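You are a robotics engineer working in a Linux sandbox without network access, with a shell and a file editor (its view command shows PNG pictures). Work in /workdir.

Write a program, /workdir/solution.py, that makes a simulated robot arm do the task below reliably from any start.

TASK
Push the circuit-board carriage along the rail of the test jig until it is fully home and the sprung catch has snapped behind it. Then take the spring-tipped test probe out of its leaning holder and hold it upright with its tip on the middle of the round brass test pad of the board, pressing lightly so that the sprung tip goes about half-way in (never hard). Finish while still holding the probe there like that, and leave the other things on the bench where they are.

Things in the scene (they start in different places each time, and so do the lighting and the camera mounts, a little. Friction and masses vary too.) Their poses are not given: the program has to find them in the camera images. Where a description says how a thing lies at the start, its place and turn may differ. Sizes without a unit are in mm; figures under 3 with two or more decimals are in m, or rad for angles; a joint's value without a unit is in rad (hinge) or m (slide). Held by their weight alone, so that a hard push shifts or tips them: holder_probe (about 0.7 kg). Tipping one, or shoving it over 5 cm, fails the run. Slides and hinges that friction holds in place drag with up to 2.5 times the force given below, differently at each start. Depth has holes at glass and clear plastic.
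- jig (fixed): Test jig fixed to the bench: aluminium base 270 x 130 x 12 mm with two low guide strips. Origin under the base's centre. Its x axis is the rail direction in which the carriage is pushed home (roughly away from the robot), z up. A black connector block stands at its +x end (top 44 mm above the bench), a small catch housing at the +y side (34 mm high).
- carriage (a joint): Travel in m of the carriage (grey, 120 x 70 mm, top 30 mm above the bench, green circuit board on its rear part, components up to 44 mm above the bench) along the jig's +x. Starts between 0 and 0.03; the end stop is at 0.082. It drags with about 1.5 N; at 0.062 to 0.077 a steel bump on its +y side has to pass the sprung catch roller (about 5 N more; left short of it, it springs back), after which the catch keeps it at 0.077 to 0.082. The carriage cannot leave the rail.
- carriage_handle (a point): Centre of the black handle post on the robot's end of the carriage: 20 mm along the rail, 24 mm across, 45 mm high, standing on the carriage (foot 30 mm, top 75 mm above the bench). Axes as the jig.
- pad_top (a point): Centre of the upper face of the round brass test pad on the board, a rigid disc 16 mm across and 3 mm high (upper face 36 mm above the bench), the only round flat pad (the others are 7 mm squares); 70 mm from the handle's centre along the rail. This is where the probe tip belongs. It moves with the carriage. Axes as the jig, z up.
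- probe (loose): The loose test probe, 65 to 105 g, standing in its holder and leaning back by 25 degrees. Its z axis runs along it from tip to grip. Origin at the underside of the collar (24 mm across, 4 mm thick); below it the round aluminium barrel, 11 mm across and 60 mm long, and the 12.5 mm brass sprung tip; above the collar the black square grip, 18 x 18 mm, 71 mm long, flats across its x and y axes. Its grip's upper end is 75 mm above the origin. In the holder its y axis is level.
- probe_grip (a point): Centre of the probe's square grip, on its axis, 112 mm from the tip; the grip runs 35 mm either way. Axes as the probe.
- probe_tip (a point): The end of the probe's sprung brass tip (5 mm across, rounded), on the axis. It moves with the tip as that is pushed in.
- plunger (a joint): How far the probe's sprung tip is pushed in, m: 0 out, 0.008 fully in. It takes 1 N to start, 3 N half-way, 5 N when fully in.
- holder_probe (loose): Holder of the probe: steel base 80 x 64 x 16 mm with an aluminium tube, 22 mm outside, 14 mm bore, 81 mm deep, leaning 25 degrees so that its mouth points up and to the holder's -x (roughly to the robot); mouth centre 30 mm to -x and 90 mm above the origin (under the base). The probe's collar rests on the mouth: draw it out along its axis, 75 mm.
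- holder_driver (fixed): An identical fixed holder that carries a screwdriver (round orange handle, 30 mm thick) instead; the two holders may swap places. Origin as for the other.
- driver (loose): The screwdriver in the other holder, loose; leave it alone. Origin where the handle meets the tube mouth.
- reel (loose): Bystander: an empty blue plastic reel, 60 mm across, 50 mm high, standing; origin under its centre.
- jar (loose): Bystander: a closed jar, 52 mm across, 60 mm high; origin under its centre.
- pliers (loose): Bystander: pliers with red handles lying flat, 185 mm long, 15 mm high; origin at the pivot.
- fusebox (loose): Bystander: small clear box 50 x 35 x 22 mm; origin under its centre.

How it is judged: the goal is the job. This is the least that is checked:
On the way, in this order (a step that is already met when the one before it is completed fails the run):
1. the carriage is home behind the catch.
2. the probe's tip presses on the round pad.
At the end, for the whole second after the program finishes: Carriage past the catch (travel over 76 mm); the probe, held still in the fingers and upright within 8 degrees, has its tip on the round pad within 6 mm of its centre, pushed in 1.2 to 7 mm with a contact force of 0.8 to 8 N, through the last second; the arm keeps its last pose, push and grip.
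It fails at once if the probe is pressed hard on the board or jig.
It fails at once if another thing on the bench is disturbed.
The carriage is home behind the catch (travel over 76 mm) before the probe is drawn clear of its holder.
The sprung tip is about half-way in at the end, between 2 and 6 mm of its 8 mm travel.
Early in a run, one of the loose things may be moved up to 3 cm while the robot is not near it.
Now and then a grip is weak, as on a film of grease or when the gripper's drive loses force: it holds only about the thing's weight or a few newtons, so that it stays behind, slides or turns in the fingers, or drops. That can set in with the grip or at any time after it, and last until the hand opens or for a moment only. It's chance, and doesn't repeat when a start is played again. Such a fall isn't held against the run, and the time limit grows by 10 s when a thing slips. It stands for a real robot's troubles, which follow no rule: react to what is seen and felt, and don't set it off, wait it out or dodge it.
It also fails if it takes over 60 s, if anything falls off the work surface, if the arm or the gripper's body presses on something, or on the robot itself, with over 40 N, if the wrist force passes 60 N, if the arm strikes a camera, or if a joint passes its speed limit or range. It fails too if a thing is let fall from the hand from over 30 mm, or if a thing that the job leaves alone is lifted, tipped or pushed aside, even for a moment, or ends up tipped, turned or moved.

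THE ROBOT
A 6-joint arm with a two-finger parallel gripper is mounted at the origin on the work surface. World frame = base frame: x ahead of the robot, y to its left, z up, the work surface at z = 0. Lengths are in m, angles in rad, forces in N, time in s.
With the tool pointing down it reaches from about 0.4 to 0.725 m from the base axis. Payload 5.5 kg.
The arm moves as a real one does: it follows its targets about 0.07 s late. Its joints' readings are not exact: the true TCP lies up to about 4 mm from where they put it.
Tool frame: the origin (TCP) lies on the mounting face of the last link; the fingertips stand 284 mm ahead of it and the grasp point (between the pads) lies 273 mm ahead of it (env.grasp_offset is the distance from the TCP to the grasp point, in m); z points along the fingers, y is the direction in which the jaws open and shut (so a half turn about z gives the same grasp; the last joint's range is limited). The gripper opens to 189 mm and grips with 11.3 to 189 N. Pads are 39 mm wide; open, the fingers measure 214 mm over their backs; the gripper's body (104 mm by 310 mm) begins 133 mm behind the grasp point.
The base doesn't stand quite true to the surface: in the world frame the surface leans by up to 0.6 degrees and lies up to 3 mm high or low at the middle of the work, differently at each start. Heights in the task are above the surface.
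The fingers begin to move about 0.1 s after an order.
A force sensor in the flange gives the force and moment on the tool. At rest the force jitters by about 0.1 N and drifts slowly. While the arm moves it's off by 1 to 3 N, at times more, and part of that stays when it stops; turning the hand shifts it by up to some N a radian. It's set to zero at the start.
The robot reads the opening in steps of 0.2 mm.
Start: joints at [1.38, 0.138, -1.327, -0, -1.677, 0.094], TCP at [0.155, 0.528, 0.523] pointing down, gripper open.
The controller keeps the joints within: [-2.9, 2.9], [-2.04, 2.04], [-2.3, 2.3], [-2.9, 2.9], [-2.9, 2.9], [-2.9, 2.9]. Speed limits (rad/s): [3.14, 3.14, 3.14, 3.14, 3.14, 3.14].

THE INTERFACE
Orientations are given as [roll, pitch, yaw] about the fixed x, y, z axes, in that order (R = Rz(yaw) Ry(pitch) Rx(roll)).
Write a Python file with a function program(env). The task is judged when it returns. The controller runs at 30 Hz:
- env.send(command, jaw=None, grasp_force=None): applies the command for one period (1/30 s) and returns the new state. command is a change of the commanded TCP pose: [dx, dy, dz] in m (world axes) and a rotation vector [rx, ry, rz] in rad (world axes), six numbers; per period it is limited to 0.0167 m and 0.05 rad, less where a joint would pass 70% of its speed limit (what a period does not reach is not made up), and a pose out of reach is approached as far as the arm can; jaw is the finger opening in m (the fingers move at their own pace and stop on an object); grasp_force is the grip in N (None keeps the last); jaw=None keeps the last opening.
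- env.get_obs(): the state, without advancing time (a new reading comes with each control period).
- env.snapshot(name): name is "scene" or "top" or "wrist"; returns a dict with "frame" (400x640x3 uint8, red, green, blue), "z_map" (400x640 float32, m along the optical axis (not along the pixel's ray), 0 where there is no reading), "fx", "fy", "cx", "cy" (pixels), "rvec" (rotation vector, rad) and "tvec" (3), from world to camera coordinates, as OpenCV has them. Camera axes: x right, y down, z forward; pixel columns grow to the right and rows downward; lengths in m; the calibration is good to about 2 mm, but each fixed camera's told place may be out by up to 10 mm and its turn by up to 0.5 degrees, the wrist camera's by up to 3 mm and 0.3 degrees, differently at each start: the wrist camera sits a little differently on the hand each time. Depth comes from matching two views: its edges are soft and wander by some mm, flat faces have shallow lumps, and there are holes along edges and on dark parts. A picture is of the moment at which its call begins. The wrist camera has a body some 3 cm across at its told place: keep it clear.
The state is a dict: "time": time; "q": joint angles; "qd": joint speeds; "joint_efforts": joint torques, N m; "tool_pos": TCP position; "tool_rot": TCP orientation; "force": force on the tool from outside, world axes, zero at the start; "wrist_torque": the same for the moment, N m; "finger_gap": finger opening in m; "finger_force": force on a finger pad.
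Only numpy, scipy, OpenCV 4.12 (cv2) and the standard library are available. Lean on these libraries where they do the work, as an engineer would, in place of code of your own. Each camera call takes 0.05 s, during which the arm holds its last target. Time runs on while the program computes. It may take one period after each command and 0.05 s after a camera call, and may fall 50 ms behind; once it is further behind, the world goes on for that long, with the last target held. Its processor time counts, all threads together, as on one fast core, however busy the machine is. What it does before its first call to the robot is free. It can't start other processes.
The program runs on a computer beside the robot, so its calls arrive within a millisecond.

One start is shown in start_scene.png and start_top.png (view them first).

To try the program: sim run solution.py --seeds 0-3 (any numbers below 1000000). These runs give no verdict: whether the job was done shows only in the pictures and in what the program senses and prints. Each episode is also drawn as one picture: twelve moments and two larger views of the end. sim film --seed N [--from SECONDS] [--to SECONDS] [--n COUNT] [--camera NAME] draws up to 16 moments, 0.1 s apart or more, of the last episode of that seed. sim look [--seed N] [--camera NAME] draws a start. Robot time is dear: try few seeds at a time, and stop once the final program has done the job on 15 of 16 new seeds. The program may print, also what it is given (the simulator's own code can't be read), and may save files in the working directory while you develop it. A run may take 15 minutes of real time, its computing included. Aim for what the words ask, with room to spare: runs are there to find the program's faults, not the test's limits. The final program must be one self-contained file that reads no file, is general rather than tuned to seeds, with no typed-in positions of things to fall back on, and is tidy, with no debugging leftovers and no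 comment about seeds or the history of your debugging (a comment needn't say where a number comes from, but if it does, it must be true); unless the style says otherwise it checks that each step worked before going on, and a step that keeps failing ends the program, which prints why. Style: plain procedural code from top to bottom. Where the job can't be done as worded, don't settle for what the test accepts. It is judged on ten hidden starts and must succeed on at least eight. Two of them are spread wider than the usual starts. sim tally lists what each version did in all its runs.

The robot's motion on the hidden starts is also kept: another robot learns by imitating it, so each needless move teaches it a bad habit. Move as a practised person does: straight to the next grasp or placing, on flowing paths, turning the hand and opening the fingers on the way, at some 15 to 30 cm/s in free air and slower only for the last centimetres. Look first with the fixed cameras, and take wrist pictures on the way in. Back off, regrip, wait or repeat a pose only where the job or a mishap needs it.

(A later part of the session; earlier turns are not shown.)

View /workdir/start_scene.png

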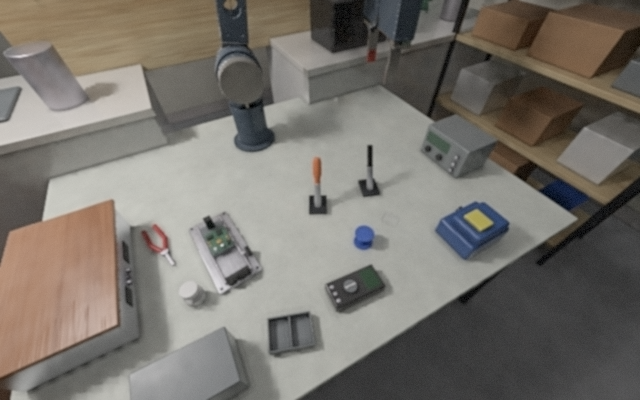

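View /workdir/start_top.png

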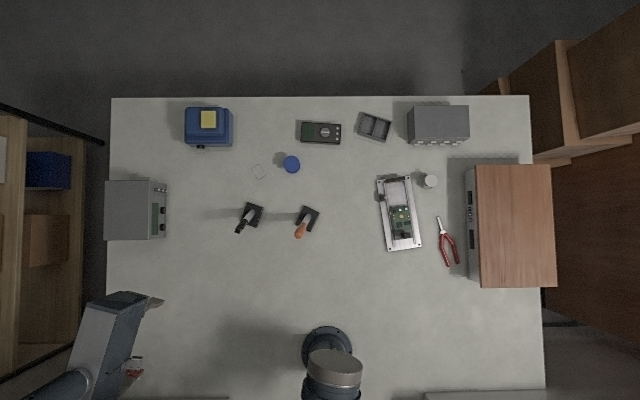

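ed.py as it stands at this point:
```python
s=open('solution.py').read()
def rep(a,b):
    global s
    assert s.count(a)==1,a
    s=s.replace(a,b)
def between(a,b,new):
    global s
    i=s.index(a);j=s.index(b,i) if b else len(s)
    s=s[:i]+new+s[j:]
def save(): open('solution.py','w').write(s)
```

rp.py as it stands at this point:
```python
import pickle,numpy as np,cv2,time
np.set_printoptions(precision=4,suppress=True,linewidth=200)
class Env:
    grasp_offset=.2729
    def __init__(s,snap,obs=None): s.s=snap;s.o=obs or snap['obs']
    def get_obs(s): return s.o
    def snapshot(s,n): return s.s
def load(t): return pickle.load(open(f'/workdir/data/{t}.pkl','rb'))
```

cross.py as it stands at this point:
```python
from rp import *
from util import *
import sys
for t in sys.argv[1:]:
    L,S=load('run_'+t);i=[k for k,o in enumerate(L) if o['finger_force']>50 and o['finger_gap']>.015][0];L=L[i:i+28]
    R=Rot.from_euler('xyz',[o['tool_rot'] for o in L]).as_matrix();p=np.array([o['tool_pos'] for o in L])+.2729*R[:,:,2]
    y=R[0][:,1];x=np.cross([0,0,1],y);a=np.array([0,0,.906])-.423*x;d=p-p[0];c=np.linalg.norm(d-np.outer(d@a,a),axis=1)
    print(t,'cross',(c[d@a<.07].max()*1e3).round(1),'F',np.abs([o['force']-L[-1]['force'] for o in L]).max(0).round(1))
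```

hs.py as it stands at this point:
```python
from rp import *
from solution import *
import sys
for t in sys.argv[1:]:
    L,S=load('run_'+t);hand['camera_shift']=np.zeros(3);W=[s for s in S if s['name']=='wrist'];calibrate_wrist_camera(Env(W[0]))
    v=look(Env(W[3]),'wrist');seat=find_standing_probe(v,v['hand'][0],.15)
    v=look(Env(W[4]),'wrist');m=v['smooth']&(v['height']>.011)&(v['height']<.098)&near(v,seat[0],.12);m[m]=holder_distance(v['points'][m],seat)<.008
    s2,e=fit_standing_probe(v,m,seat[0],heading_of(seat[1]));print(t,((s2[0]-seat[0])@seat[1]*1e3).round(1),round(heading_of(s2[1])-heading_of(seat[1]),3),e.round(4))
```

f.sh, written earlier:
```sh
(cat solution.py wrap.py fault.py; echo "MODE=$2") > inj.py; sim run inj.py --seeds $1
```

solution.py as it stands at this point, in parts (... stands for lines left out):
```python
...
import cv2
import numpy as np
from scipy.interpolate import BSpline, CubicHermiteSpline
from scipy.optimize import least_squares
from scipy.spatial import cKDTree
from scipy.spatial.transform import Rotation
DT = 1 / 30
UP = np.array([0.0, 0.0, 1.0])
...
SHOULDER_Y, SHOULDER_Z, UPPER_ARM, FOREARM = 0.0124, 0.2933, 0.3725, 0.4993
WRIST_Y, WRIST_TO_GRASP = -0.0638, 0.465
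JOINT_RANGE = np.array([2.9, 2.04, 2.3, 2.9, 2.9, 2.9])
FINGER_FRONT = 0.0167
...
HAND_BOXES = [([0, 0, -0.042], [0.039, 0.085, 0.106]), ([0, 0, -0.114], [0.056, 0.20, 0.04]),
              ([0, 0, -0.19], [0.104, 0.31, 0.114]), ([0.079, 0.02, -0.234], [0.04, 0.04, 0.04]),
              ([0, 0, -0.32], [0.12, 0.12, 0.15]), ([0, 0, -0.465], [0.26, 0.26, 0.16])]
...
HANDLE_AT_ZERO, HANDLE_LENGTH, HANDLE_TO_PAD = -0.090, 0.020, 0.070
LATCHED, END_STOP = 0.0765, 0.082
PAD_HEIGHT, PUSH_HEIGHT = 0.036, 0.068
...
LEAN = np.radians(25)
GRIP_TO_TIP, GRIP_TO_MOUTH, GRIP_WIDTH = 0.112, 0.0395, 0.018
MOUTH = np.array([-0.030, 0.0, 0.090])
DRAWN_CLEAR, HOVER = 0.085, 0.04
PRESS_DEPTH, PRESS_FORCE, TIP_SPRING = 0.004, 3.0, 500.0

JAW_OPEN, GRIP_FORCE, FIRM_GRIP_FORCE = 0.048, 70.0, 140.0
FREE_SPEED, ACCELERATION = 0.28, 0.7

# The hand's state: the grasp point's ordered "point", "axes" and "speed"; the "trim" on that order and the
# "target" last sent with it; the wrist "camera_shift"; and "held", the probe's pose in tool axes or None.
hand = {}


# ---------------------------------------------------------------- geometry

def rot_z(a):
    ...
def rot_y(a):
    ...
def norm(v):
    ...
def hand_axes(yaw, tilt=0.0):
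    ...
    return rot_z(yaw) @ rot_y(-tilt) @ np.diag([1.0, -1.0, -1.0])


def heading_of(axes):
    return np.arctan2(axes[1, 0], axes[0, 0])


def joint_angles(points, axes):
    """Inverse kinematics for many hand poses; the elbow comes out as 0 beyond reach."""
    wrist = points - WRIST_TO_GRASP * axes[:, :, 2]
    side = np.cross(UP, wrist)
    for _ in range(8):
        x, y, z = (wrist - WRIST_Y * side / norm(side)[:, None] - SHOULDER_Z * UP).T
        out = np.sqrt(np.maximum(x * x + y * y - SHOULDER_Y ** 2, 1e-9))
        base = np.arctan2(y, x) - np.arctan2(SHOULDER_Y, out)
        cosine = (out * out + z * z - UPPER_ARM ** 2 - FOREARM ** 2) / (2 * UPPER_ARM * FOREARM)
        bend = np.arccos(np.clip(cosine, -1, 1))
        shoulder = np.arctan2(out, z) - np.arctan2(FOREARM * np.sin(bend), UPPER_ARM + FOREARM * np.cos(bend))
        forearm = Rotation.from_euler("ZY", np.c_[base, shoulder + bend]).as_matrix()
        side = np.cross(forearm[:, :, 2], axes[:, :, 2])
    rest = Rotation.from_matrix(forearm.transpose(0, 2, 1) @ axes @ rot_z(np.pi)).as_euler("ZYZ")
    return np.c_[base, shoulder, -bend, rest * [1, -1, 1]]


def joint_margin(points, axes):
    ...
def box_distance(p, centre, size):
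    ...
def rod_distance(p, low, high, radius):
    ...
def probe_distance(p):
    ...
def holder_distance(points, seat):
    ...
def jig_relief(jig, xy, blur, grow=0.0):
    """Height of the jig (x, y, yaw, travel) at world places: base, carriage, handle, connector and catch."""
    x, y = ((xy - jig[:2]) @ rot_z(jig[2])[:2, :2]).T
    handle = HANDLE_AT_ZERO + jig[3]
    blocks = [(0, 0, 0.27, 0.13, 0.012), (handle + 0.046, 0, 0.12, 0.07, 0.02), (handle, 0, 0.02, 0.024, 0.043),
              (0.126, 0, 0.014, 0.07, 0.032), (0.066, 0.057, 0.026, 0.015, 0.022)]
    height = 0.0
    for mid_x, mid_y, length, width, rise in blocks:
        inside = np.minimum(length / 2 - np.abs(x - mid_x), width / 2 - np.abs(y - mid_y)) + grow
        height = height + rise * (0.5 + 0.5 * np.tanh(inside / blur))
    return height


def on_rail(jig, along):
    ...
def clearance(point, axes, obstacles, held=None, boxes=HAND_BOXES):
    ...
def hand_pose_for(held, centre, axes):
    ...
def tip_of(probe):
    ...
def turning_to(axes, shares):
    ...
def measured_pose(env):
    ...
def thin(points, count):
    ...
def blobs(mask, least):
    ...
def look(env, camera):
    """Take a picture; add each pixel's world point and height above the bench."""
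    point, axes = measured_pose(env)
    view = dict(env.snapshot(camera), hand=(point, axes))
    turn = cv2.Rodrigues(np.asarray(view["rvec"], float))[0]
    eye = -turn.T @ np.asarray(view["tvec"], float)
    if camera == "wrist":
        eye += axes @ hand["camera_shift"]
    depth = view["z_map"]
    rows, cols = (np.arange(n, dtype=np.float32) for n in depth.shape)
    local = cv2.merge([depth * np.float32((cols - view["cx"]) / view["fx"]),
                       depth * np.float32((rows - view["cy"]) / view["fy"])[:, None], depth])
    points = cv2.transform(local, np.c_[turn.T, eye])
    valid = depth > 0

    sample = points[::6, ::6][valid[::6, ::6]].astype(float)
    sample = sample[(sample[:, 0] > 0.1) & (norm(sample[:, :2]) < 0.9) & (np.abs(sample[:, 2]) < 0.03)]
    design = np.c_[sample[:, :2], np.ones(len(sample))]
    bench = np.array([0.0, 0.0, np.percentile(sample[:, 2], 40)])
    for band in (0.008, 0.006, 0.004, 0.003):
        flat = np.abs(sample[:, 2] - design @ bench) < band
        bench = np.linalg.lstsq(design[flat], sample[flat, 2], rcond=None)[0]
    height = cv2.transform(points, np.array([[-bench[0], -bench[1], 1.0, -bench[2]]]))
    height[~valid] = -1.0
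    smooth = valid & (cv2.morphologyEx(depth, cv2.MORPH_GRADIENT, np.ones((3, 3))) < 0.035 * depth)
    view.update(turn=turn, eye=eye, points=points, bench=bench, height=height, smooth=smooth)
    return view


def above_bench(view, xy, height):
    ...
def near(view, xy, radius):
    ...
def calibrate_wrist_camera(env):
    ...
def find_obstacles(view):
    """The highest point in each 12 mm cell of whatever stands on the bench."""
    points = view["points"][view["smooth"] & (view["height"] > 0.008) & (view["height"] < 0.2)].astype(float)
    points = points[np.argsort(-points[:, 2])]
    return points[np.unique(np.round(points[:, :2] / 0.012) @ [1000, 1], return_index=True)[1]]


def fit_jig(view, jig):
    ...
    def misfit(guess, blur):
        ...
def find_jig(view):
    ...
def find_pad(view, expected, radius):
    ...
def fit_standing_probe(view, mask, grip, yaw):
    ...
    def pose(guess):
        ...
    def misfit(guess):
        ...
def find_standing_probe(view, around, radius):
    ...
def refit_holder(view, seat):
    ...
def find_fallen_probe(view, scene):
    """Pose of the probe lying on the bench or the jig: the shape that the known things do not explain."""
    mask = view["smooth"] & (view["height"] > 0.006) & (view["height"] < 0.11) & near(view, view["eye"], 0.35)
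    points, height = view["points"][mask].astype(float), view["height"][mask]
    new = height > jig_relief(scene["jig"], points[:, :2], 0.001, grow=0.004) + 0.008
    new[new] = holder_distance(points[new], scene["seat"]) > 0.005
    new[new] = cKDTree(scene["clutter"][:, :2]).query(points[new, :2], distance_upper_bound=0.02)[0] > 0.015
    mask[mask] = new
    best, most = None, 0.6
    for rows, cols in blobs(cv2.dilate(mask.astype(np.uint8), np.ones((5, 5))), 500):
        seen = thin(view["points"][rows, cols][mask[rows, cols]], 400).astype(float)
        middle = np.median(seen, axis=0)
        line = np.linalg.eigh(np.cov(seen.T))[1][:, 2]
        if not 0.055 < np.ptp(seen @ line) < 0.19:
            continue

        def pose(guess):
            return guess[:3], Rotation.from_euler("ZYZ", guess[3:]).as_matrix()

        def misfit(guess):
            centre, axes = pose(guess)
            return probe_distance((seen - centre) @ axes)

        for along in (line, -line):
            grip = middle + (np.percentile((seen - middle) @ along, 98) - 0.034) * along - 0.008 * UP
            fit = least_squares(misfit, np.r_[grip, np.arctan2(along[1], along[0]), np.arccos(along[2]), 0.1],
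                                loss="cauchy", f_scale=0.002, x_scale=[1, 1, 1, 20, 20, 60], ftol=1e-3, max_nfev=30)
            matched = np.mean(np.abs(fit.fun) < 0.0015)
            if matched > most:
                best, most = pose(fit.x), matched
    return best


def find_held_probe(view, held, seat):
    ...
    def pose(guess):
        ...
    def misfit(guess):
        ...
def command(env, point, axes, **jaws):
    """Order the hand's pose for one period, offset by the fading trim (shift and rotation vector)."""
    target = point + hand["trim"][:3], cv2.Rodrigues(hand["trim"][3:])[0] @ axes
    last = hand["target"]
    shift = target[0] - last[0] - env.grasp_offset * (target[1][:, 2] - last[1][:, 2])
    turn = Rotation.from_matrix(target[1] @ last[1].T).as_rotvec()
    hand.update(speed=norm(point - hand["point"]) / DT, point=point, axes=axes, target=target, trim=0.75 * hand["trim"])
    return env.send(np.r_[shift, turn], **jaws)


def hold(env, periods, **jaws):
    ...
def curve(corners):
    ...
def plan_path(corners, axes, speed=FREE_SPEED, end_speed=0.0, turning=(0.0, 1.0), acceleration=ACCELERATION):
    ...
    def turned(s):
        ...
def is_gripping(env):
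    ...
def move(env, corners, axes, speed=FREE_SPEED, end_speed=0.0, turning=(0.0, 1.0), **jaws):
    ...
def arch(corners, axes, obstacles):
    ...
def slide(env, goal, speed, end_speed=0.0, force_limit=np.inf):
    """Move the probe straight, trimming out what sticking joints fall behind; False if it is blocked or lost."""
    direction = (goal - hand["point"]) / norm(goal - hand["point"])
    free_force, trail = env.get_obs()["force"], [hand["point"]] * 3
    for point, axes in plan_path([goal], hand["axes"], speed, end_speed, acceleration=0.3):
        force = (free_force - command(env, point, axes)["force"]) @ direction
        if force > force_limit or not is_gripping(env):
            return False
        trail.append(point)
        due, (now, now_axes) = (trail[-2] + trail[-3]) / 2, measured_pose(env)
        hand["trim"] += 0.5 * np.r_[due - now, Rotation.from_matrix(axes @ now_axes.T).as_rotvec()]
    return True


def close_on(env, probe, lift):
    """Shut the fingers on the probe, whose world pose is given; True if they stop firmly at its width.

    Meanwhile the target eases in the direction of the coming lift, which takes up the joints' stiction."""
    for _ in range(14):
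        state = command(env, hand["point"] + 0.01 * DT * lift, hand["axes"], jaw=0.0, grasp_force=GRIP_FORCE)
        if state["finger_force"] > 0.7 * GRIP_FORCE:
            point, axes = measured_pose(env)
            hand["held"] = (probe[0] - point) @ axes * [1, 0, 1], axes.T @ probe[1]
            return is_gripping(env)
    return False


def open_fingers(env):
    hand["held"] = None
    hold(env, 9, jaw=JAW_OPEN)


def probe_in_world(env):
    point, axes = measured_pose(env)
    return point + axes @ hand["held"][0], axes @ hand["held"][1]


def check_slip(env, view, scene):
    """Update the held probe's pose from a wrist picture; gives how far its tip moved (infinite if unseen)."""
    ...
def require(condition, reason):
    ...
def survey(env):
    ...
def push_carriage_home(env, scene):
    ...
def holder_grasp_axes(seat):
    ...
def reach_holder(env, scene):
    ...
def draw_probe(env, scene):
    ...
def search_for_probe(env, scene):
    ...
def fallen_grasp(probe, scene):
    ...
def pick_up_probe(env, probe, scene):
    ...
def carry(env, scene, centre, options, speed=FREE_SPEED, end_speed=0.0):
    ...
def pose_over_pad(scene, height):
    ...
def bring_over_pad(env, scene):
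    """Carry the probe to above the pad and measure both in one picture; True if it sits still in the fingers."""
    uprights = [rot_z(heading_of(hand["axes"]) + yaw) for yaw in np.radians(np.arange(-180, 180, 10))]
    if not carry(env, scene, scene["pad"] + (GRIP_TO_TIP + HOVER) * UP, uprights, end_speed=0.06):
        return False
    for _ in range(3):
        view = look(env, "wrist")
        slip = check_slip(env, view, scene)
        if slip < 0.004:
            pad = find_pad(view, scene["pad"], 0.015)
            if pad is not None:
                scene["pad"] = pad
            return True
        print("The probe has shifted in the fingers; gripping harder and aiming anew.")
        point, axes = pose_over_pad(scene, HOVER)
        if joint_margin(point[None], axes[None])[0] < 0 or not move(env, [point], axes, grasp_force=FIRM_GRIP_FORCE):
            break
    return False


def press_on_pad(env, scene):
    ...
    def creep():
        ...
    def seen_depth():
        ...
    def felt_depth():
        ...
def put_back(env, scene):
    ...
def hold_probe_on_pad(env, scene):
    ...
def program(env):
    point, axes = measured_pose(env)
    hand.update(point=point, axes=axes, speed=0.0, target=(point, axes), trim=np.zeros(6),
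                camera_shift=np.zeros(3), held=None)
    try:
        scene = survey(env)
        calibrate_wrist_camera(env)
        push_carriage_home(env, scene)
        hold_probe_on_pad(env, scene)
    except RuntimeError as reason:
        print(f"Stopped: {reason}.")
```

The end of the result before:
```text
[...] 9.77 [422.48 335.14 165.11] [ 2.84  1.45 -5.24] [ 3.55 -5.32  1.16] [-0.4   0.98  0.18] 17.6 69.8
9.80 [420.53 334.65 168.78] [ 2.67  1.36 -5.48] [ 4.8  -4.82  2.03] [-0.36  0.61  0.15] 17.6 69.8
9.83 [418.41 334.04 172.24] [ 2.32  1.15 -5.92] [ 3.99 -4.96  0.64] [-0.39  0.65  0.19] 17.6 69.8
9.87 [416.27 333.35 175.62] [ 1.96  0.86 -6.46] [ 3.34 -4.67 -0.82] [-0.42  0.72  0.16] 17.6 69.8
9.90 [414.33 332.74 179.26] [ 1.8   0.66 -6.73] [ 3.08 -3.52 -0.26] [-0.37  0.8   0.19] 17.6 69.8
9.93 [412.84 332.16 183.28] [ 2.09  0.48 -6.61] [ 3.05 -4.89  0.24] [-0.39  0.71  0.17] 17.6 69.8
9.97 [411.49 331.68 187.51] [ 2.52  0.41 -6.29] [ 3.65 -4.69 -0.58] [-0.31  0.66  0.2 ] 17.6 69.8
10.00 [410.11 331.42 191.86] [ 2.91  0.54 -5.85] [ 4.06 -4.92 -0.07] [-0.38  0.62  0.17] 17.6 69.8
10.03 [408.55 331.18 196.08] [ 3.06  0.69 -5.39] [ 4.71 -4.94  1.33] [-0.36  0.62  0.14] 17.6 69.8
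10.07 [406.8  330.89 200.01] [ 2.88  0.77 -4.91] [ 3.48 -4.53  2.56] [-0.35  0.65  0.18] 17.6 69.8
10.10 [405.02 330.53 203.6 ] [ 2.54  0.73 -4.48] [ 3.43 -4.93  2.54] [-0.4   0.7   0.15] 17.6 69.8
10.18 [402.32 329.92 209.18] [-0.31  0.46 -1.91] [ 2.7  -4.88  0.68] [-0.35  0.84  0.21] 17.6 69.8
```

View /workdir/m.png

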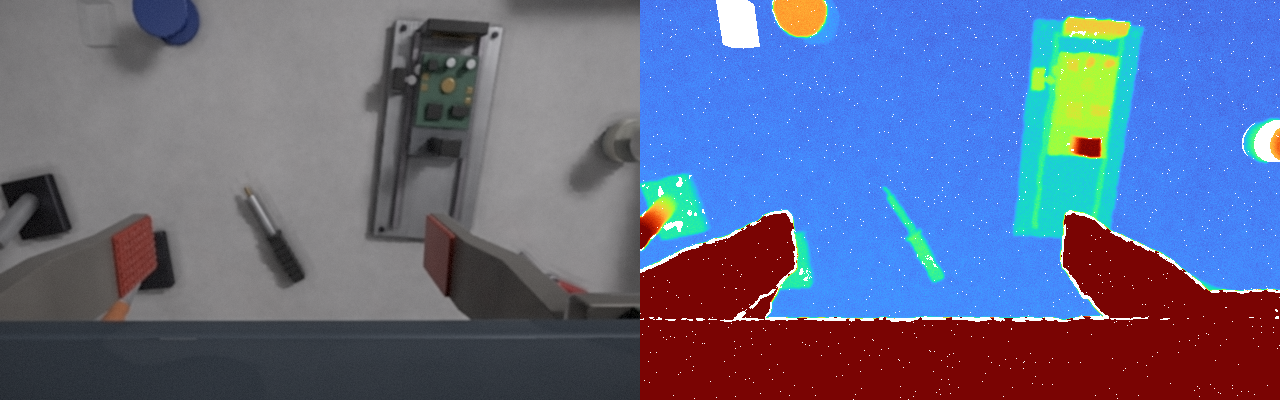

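```bash
cd /workdir; python3 - <<'E'
from ed import *
rep("base, carriage, handle, connector and catch.","base, carriage, handle, connector, catch, guides.")
rep("(0.066, 0.057, 0.026, 0.015, 0.022)]","(0.066, 0.057, 0.026, 0.015, 0.022),\n              (0, 0.04, 0.24, 0.006, 0.008), (0, -0.04, 0.24, 0.006, 0.008)]")
rep('''            matched = np.mean(np.abs(fit.fun) < 0.0015)
            if matched > most:
                best, most = pose(fit.x), matched
''','''            centre, axes = pose(fit.x)
            on_grip = (seen - centre) @ axes[:, 2] > -GRIP_TO_MOUTH
            matched = np.mean((np.abs(fit.fun) < 0.0025) & (dark | ~on_grip))
            print('DBG',len(rows),centre,axes[:,2],matched,np.mean(np.abs(fit.fun) < 0.0025),np.median(shade[on_grip]),bench_shade)
            if matched > most and on_grip.mean() > 0.4:
                best, most = (centre, axes), matched
''')
rep('''        seen = thin(view["points"][rows, cols][mask[rows, cols]], 400).astype(float)
''','''        pixels = tuple(thin(np.c_[rows, cols][mask[rows, cols]], 400).T)
        seen, dark = view["points"][pixels].astype(float), view["frame"][pixels].max(axis=1) < 0.7 * bench_shade
        shade=view["frame"][pixels].max(axis=1) #DBG
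''')
rep("    best, most = None, 0.6\n","    bench_shade = np.median(view[\"frame\"][::4, ::4][np.abs(view[\"height\"][::4, ::4]) < 0.003])\n    best, most = None, 0.55\n")
rep("the shape that the known things do not explain","a black-gripped shape that no known thing explains")
between("def close_on(","def open_fingers",'''def close_on(env, probe, lift):
    """Shut the fingers on the probe, whose world pose is given; True if they stop firmly at its width.

    Meanwhile the target eases towards the coming lift. That takes up the joints' stiction, above all the
    elbow's, so that the lift starts straight."""
    base, shoulder = joint_angles(hand["point"][None], hand["axes"][None])[0, :2]
    elbow = SHOULDER_Z * UP + UPPER_ARM * (rot_z(base) @ rot_y(shoulder))[:, 2]
    unbend = -0.0017 * rot_z(base)[:, 1]
    for _ in range(14):
        hand["trim"] += np.r_[np.cross(unbend, hand["point"] - elbow), unbend]
        state = command(env, hand["point"] + 0.01 * DT * lift, hand["axes"], jaw=0.0, grasp_force=GRIP_FORCE)
        if state["finger_force"] > 0.7 * GRIP_FORCE:
            point, axes = measured_pose(env)
            hand["trim"] += pose_offset((hand["point"], hand["axes"]), (point, axes))
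            hand.update(point=point, axes=axes, held=((probe[0] - point) @ axes * [1, 0, 1], axes.T @ probe[1]))
            return is_gripping(env)
    return False


''')
rep('''        due, (now, now_axes) = (trail[-2] + trail[-3]) / 2, measured_pose(env)
        hand["trim"] += 0.5 * np.r_[due - now, Rotation.from_matrix(axes @ now_axes.T).as_rotvec()]
''','''        due = (trail[-2] + trail[-3]) / 2
        hand["trim"] += 0.25 * pose_offset((due, axes), measured_pose(env))
''')
rep("trim=0.75 *","trim=0.88 *")
rep("def joint_angles(",'''def pose_offset(pose, start):
    """Shift and rotation vector that lead from one (point, axes) to another."""
    return np.r_[pose[0] - start[0], Rotation.from_matrix(pose[1] @ start[1].T).as_rotvec()]


def joint_angles(''')
between('    last = hand["target"]','    hand.update(speed','''    change = pose_offset(target, hand["target"])
    change[:3] -= env.grasp_offset * (target[1][:, 2] - hand["target"][1][:, 2])
''')
rep("env.send(np.r_[shift, turn],","env.send(change,")
save()
E
cat > t6.py <<'E'
from rp import *
from solution import *
import sys
L,S=load('run_'+sys.argv[1]);hand['camera_shift']=np.zeros(3)
class E2(Env):
    def snapshot(s,n):return [x for x in S if x['name']==n][0]
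sc=survey(E2(S[0]));calibrate_wrist_camera(E2(S[0]));W=[s for s in S if s['name']=='wrist'];V=lambda i:look(Env(W[i]),'wrist')
j,_=fit_jig(V(1),sc['jig']);print(j,_);sc['jig']=np.r_[j[:3],.082];sc['pad']=find_pad(V(2),on_rail(j,.06),.05);sc['seat']=find_standing_probe(V(3),sc['seat'][0],.12)
p=find_fallen_probe(V(int(sys.argv[2])),sc);print(p);t=time.time();print(fallen_grasp(p,sc),time.time()-t)
E
python3 t6.py 02972 -1
```

```text
[ 0.5581 -0.1771 -0.0856  0.0291] 0.001481160103723017
DBG 1699 [0.399  0.0153 0.016 ] [-0.8922 -0.4507 -0.0304] 0.965 0.965 39.0 137.0
DBG 1699 [0.4628 0.0531 0.0149] [ 0.8311  0.5459 -0.1065] 0.495 0.7125 104.0 137.0
(array([0.399 , 0.0153, 0.016 ]), array([[ 0.0672,  0.4467, -0.8922],
       [-0.0659, -0.8902, -0.4507],
       [-0.9956,  0.089 , -0.0304]]))
(array([0.4095, 0.0206, 0.0224]), array([[ 0.8892,  0.4509,  0.0778],
       [ 0.4492, -0.8926,  0.0393],
       [ 0.0872,  0.    , -0.9962]]), array([[-0.0271, -0.4509, -0.8922],
       [-0.0137,  0.8926, -0.4507],
       [ 0.9995,  0.    , -0.0304]])) 0.014340877532958984
```

```bash
cd /workdir; sed -i '/DBG/d' solution.py; sh f.sh 6 "('open',62,8,.03)"; sh f.sh 9-10 "('open',48,8,.03)"; python3 cross.py 83130 02972 49125; python3 hs.py 83130 02972 49125
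```

```text
seed 6: ran (22.63 s)
  peaks (forces smoothed over 0.04 s; joint_speed as a share of its limit): {'wrist_N': 10.25, 'joint_speed': 0.35}
  printed:
      pad [ 0.6193 -0.1831  0.0401] d 81.7
      t=10.2 slip 0.5 [-2.8581  0.      2.6005] swing 12.9 ff 70
    The probe has slipped; taking it anew.
      fallen None
      fallen None
      fallen None
      fallen None
      fallen None
    Stopped: the probe is lost and cannot be found.
    log 02972
seed 6 drawn, picture: /workdir/pics/film_25_6.png
1 run
seed 9: ran (21.51 s, 0.07 s of it while the program computed)
  peaks (forces smoothed over 0.04 s; joint_speed as a share of its limit): {'wrist_N': 10.99, 'joint_speed': 0.44}
  printed:
      pad [ 0.6586 -0.1217  0.0361] d 81.0
      t=10.1 slip 1.3 [-2.1817  0.      2.718 ] swing 12.6 ff 70
    The probe has slipped; taking it anew.
      fallen None
      fallen None
      fallen None
      fallen None
      fallen None
    Stopped: the probe is lost and cannot be found.
    log 83130
seed 10: ran (23.34 s, 0.11 s of it while the program computed)
  peaks (forces smoothed over 0.04 s; joint_speed as a share of its limit): {'wrist_N': 11.2, 'joint_speed': 0.53}
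  printed:
      pad [ 0.7119 -0.1696  0.0354] d 80.7
      t=10.0 slip 1.2 [-1.1634  0.      2.7212] swing 13.4 ff 70
    The probe has slipped; taking it anew.
      fallen (array([ 0.4587, -0.0277,  0.0119]), array([-0.984 , -0.1733, -0.0406]))
      fallen (array([ 0.4551, -0.0285,  0.0116]), array([-0.9875, -0.154 , -0.0328]))
      t=15.7 slip 0.7 [-1.6867  0.      7.2623] swing 86.7 ff 70
      t=18.9 slip 0.6 [-2.1492  0.      7.2351] swing 86.8 ff 70
      pad None None
      t=20.9 slip 0.6 [-1.5952  0.      7.1127] swing 86.7 ff 70
    Probe on the pad, 0.1 mm off centre and leaning 0.1 degrees; its tip is in by 4.5 mm as seen, 4.9 mm as felt.
    log 49125
seed 9 drawn, picture: /workdir/pics/film_27_9.png
seed 10 drawn, picture: /workdir/pics/film_27_10.png
2 run
83130 cross 2.2 F [3.8 1.8 2.4]
02972 cross 3.1 F [2.7 2.1 3. ]
49125 cross 1.3 F [3.6 2.6 2.5]
83130 [-0.8 -0.5  0.5] -0.008 0.0006
02972 [-1.7  0.   0.8] -0.016 0.0006
49125 [ 0.2  0.3 -0.3] 0.013 0.0007
```

```bash
cd /workdir; python3 -c "
from rp import *
R=[]
for t,ix in (('02972',(5,6,7)),('83130',(5,6,8)),('49125',(6,8,9))):
  L,S=load('run_'+t);W=[s for s in S if s['name']=='wrist'];R.append(np.hstack([W[i]['frame'][...,::-1] for i in ix]))
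cv2.imwrite('m.png',np.vstack(R))"
```

View /workdir/m.png

View /workdir/pics/film_27_10.png

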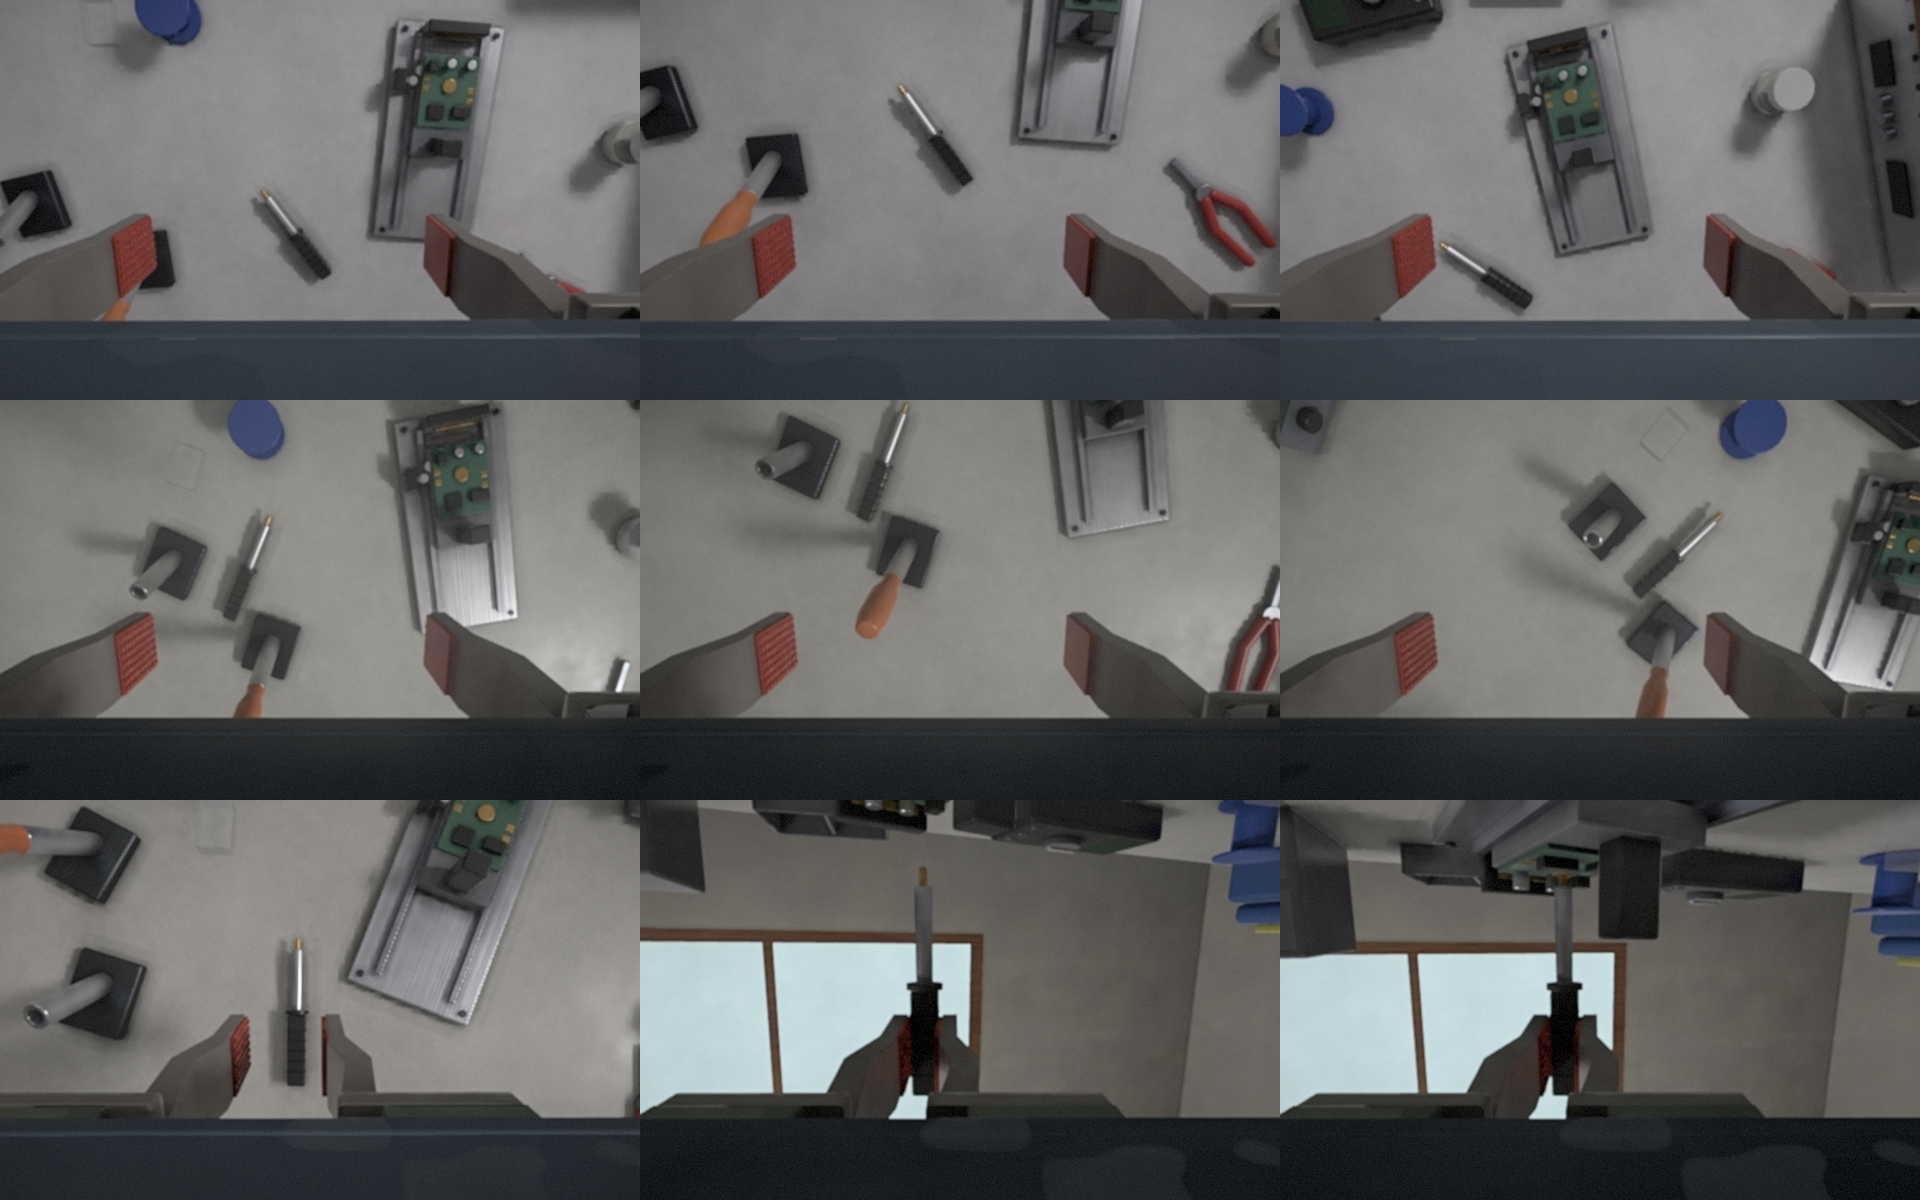

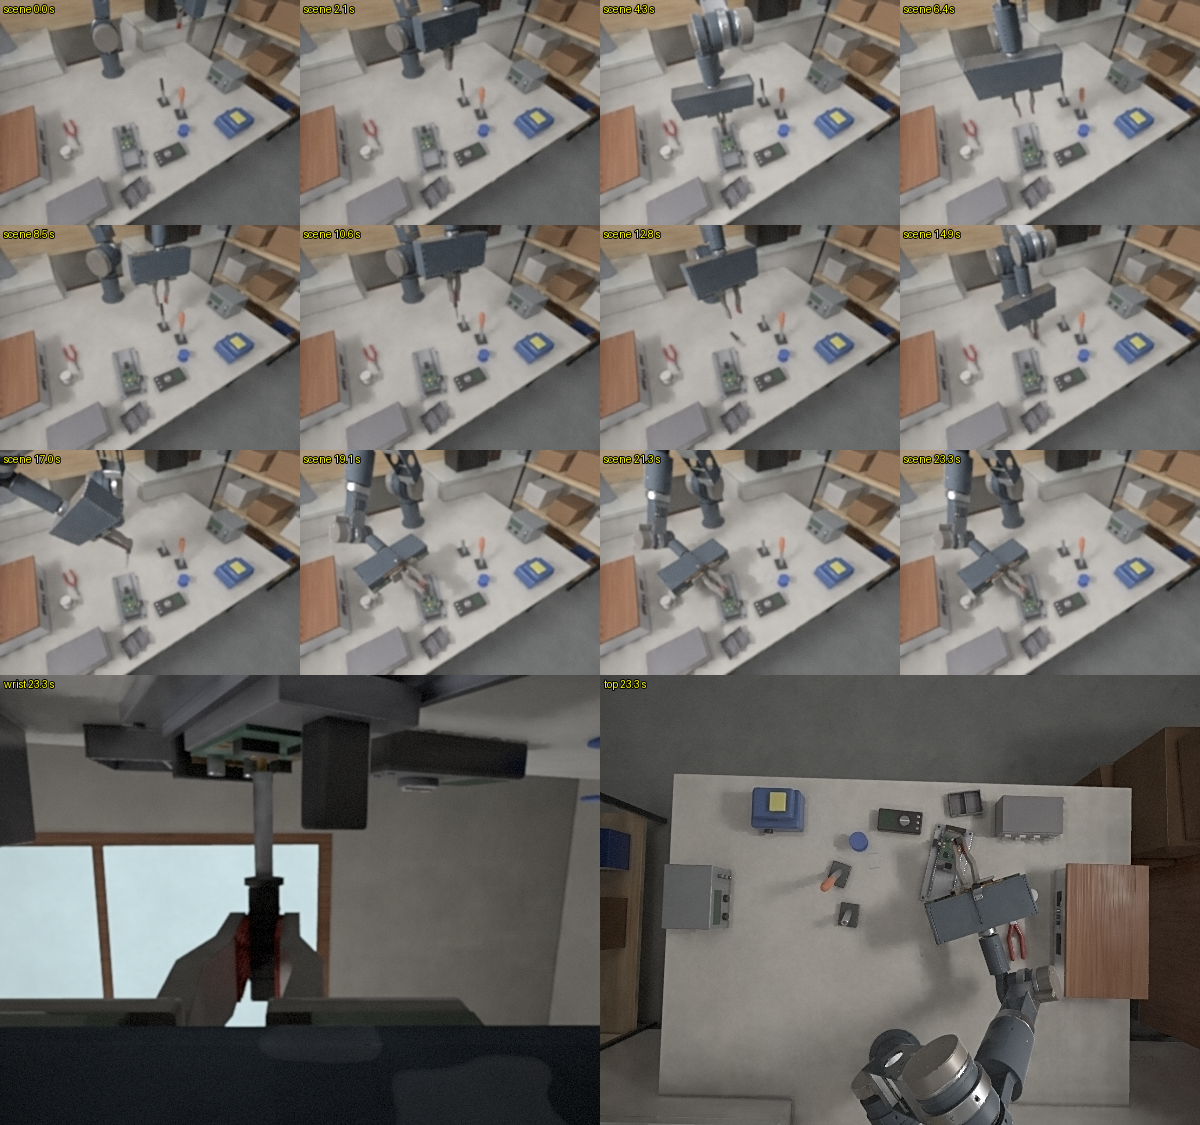

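```bash
cd /workdir; sed -e 's/^            if matched > most and/            print(len(rows),centre,axes[:,2],matched,on_grip.mean(),fit.nfev)\n&/' -e 's/^    mask\[mask\] = new$/&;cv2.imwrite("m.png",mask*255);c=scene["clutter"];print(np.histogram(c[:,2]-c[:,:2]@view["bench"][:2]-view["bench"][2],np.arange(0,.03,.002))[0])/' -e 's/^        if not 0.055/        print("blob",len(rows),np.ptp(seen@line))\n&/' solution.py > sdbg.py; sed 's/from solution/from sdbg/' t6.py > t7.py; python3 t7.py 02972 5; python3 t7.py 83130 5
```

```text
[ 0.5579 -0.1772 -0.0846  0.0292] 0.0014756221486810664
[ 2 24 57 64 62 65 54 48 51 38 37 31 20 19]
blob 983 0.07533131686717492
983 [0.4392 0.0111 0.0148] [-0.7613 -0.6438  0.0765] 0.5 1.0 7
983 [0.4409 0.0124 0.0147] [ 0.7643  0.6407 -0.0734] 0.5 1.0 9
None
[ 0.6    -0.1386  0.2825  0.0211] 0.0015533364315419628
[  0   0  32 269  85  59  27  35  25  20  10   8   4  11]
blob 562 0.04653485830248871
blob 882 0.09218445707026762
882 [0.5404 0.119  0.0061] [-0.9453  0.326  -0.0089] 0.2425 0.9025 15
882 [0.5537 0.1155 0.0059] [ 0.9589 -0.2837 -0.0084] 0.16 0.9475 16
None
[ WARN:0@0.464] global loadsave.cpp:1063 imwrite_ Unsupported depth image for selected encoder is fallbacked to CV_8U.
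Traceback (most recent call last):
  File "/workdir/t7.py", line 9, in <module>
    p=find_fallen_probe(V(int(sys.argv[2])),sc);print(p);t=time.time();print(fallen_grasp(p,sc),time.time()-t)
                                                                             ~~~~~~~~~~~~^^^^^^
  File "/workdir/sdbg.py", line 658, in fallen_grasp
    centre, along = probe[0], probe[1][:, 2]
                    ~~~~~^^^
TypeError: 'NoneType' object is not subscriptable
[ WARN:0@0.454] global loadsave.cpp:1063 imwrite_ Unsupported depth image for selected encoder is fallbacked to CV_8U.
Traceback (most recent call last):
  File "/workdir/t7.py", line 9, in <module>
    p=find_fallen_probe(V(int(sys.argv[2])),sc);print(p);t=time.time();print(fallen_grasp(p,sc),time.time()-t)
                                                                             ~~~~~~~~~~~~^^^^^^
  File "/workdir/sdbg.py", line 658, in fallen_grasp
    centre, along = probe[0], probe[1][:, 2]
                    ~~~~~^^^
TypeError: 'NoneType' object is not subscriptable
```

```bash
cd /workdir; python3 - <<'E'
from ed import *
rep('''    points = view["points"][view["smooth"] & (view["height"] > 0.008) & (view["height"] < 0.2)].astype(float)
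''','''    raised = cv2.medianBlur(view["height"], 3) > 0.009
    points = view["points"][raised & view["smooth"] & (view["height"] < 0.2)].astype(float)
''')
between("    sample = points[::6","    height = cv2.transform",'''    sample = points[::6, ::6][valid[::6, ::6]].astype(float)
    sample = sample[(sample[:, 0] > 0.1) & (norm(sample[:, :2]) < 0.9) & (np.abs(sample[:, 2]) < 0.03)]
    if len(sample) > 500 and turn[2, 2] < -0.5:  # a glancing view keeps the plane last seen
        hand["bench"] = fit_bench(sample)
    bench = hand["bench"]
''')
rep("def look(",'''def fit_bench(points):
    """The plane z = a x + b y + c on which most of the points lie."""
    design = np.c_[points[:, :2], np.ones(len(points))]
    bench = np.array([0.0, 0.0, np.percentile(points[:, 2], 40)])
    for band in (0.008, 0.006, 0.004, 0.003):
        flat = np.abs(points[:, 2] - design @ bench) < band
        bench = np.linalg.lstsq(design[flat], points[flat, 2], rcond=None)[0]
    return bench


def look(''')
between("# The hand's state","hand = {}",'''# The running state: the grasp point's ordered "point", "axes" and "speed"; the "trim" on that order and the
# "target" last sent with it; "held", the probe's pose in tool axes or None; the wrist "camera_shift"; and
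# the "bench" plane last seen.
''')
rep("camera_shift=np.zeros(3), held=None)","held=None, camera_shift=np.zeros(3), bench=np.zeros(3))")
rep('''            if pad is not None:
                scene["pad"] = pad
''','''            if pad is None:
                print("The pad is not in sight from here; aiming at where it was last seen.")
            else:
                scene["pad"] = pad
''')
save()
E
python3 t6.py 02972 5; python3 t6.py 83130 5
```

```text
[ 0.5579 -0.1772 -0.0846  0.0292] 0.0014756221486810664
(array([ 0.4013, -0.0177,  0.0162]), array([[ 0.0851,  0.5716, -0.8161],
       [-0.0784, -0.8127, -0.5774],
       [-0.9933,  0.1131, -0.0243]]))
(array([ 0.4012, -0.0178,  0.0225]), array([[ 0.8133,  0.5775,  0.0712],
       [ 0.5753, -0.8164,  0.0503],
       [ 0.0872,  0.    , -0.9962]]), array([[-0.0199, -0.5775, -0.8161],
       [-0.0141,  0.8164, -0.5774],
       [ 0.9997,  0.    , -0.0243]])) 0.01477813720703125
[ 0.6    -0.1386  0.2825  0.0211] 0.0015533364315419628
(array([0.484 , 0.1371, 0.0099]), array([[ 0.0247, -0.307 , -0.9514],
       [-0.0329, -0.9514,  0.3061],
       [-0.9992,  0.0238, -0.0336]]))
(array([0.4952, 0.1335, 0.0163]), array([[ 0.9483, -0.3063,  0.083 ],
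       [-0.3052, -0.9519, -0.0267],
       [ 0.0872,  0.    , -0.9962]]), array([[-0.032 ,  0.3063, -0.9514],
       [ 0.0103,  0.9519,  0.3061],
       [ 0.9994,  0.    , -0.0336]])) 0.01562952995300293
```

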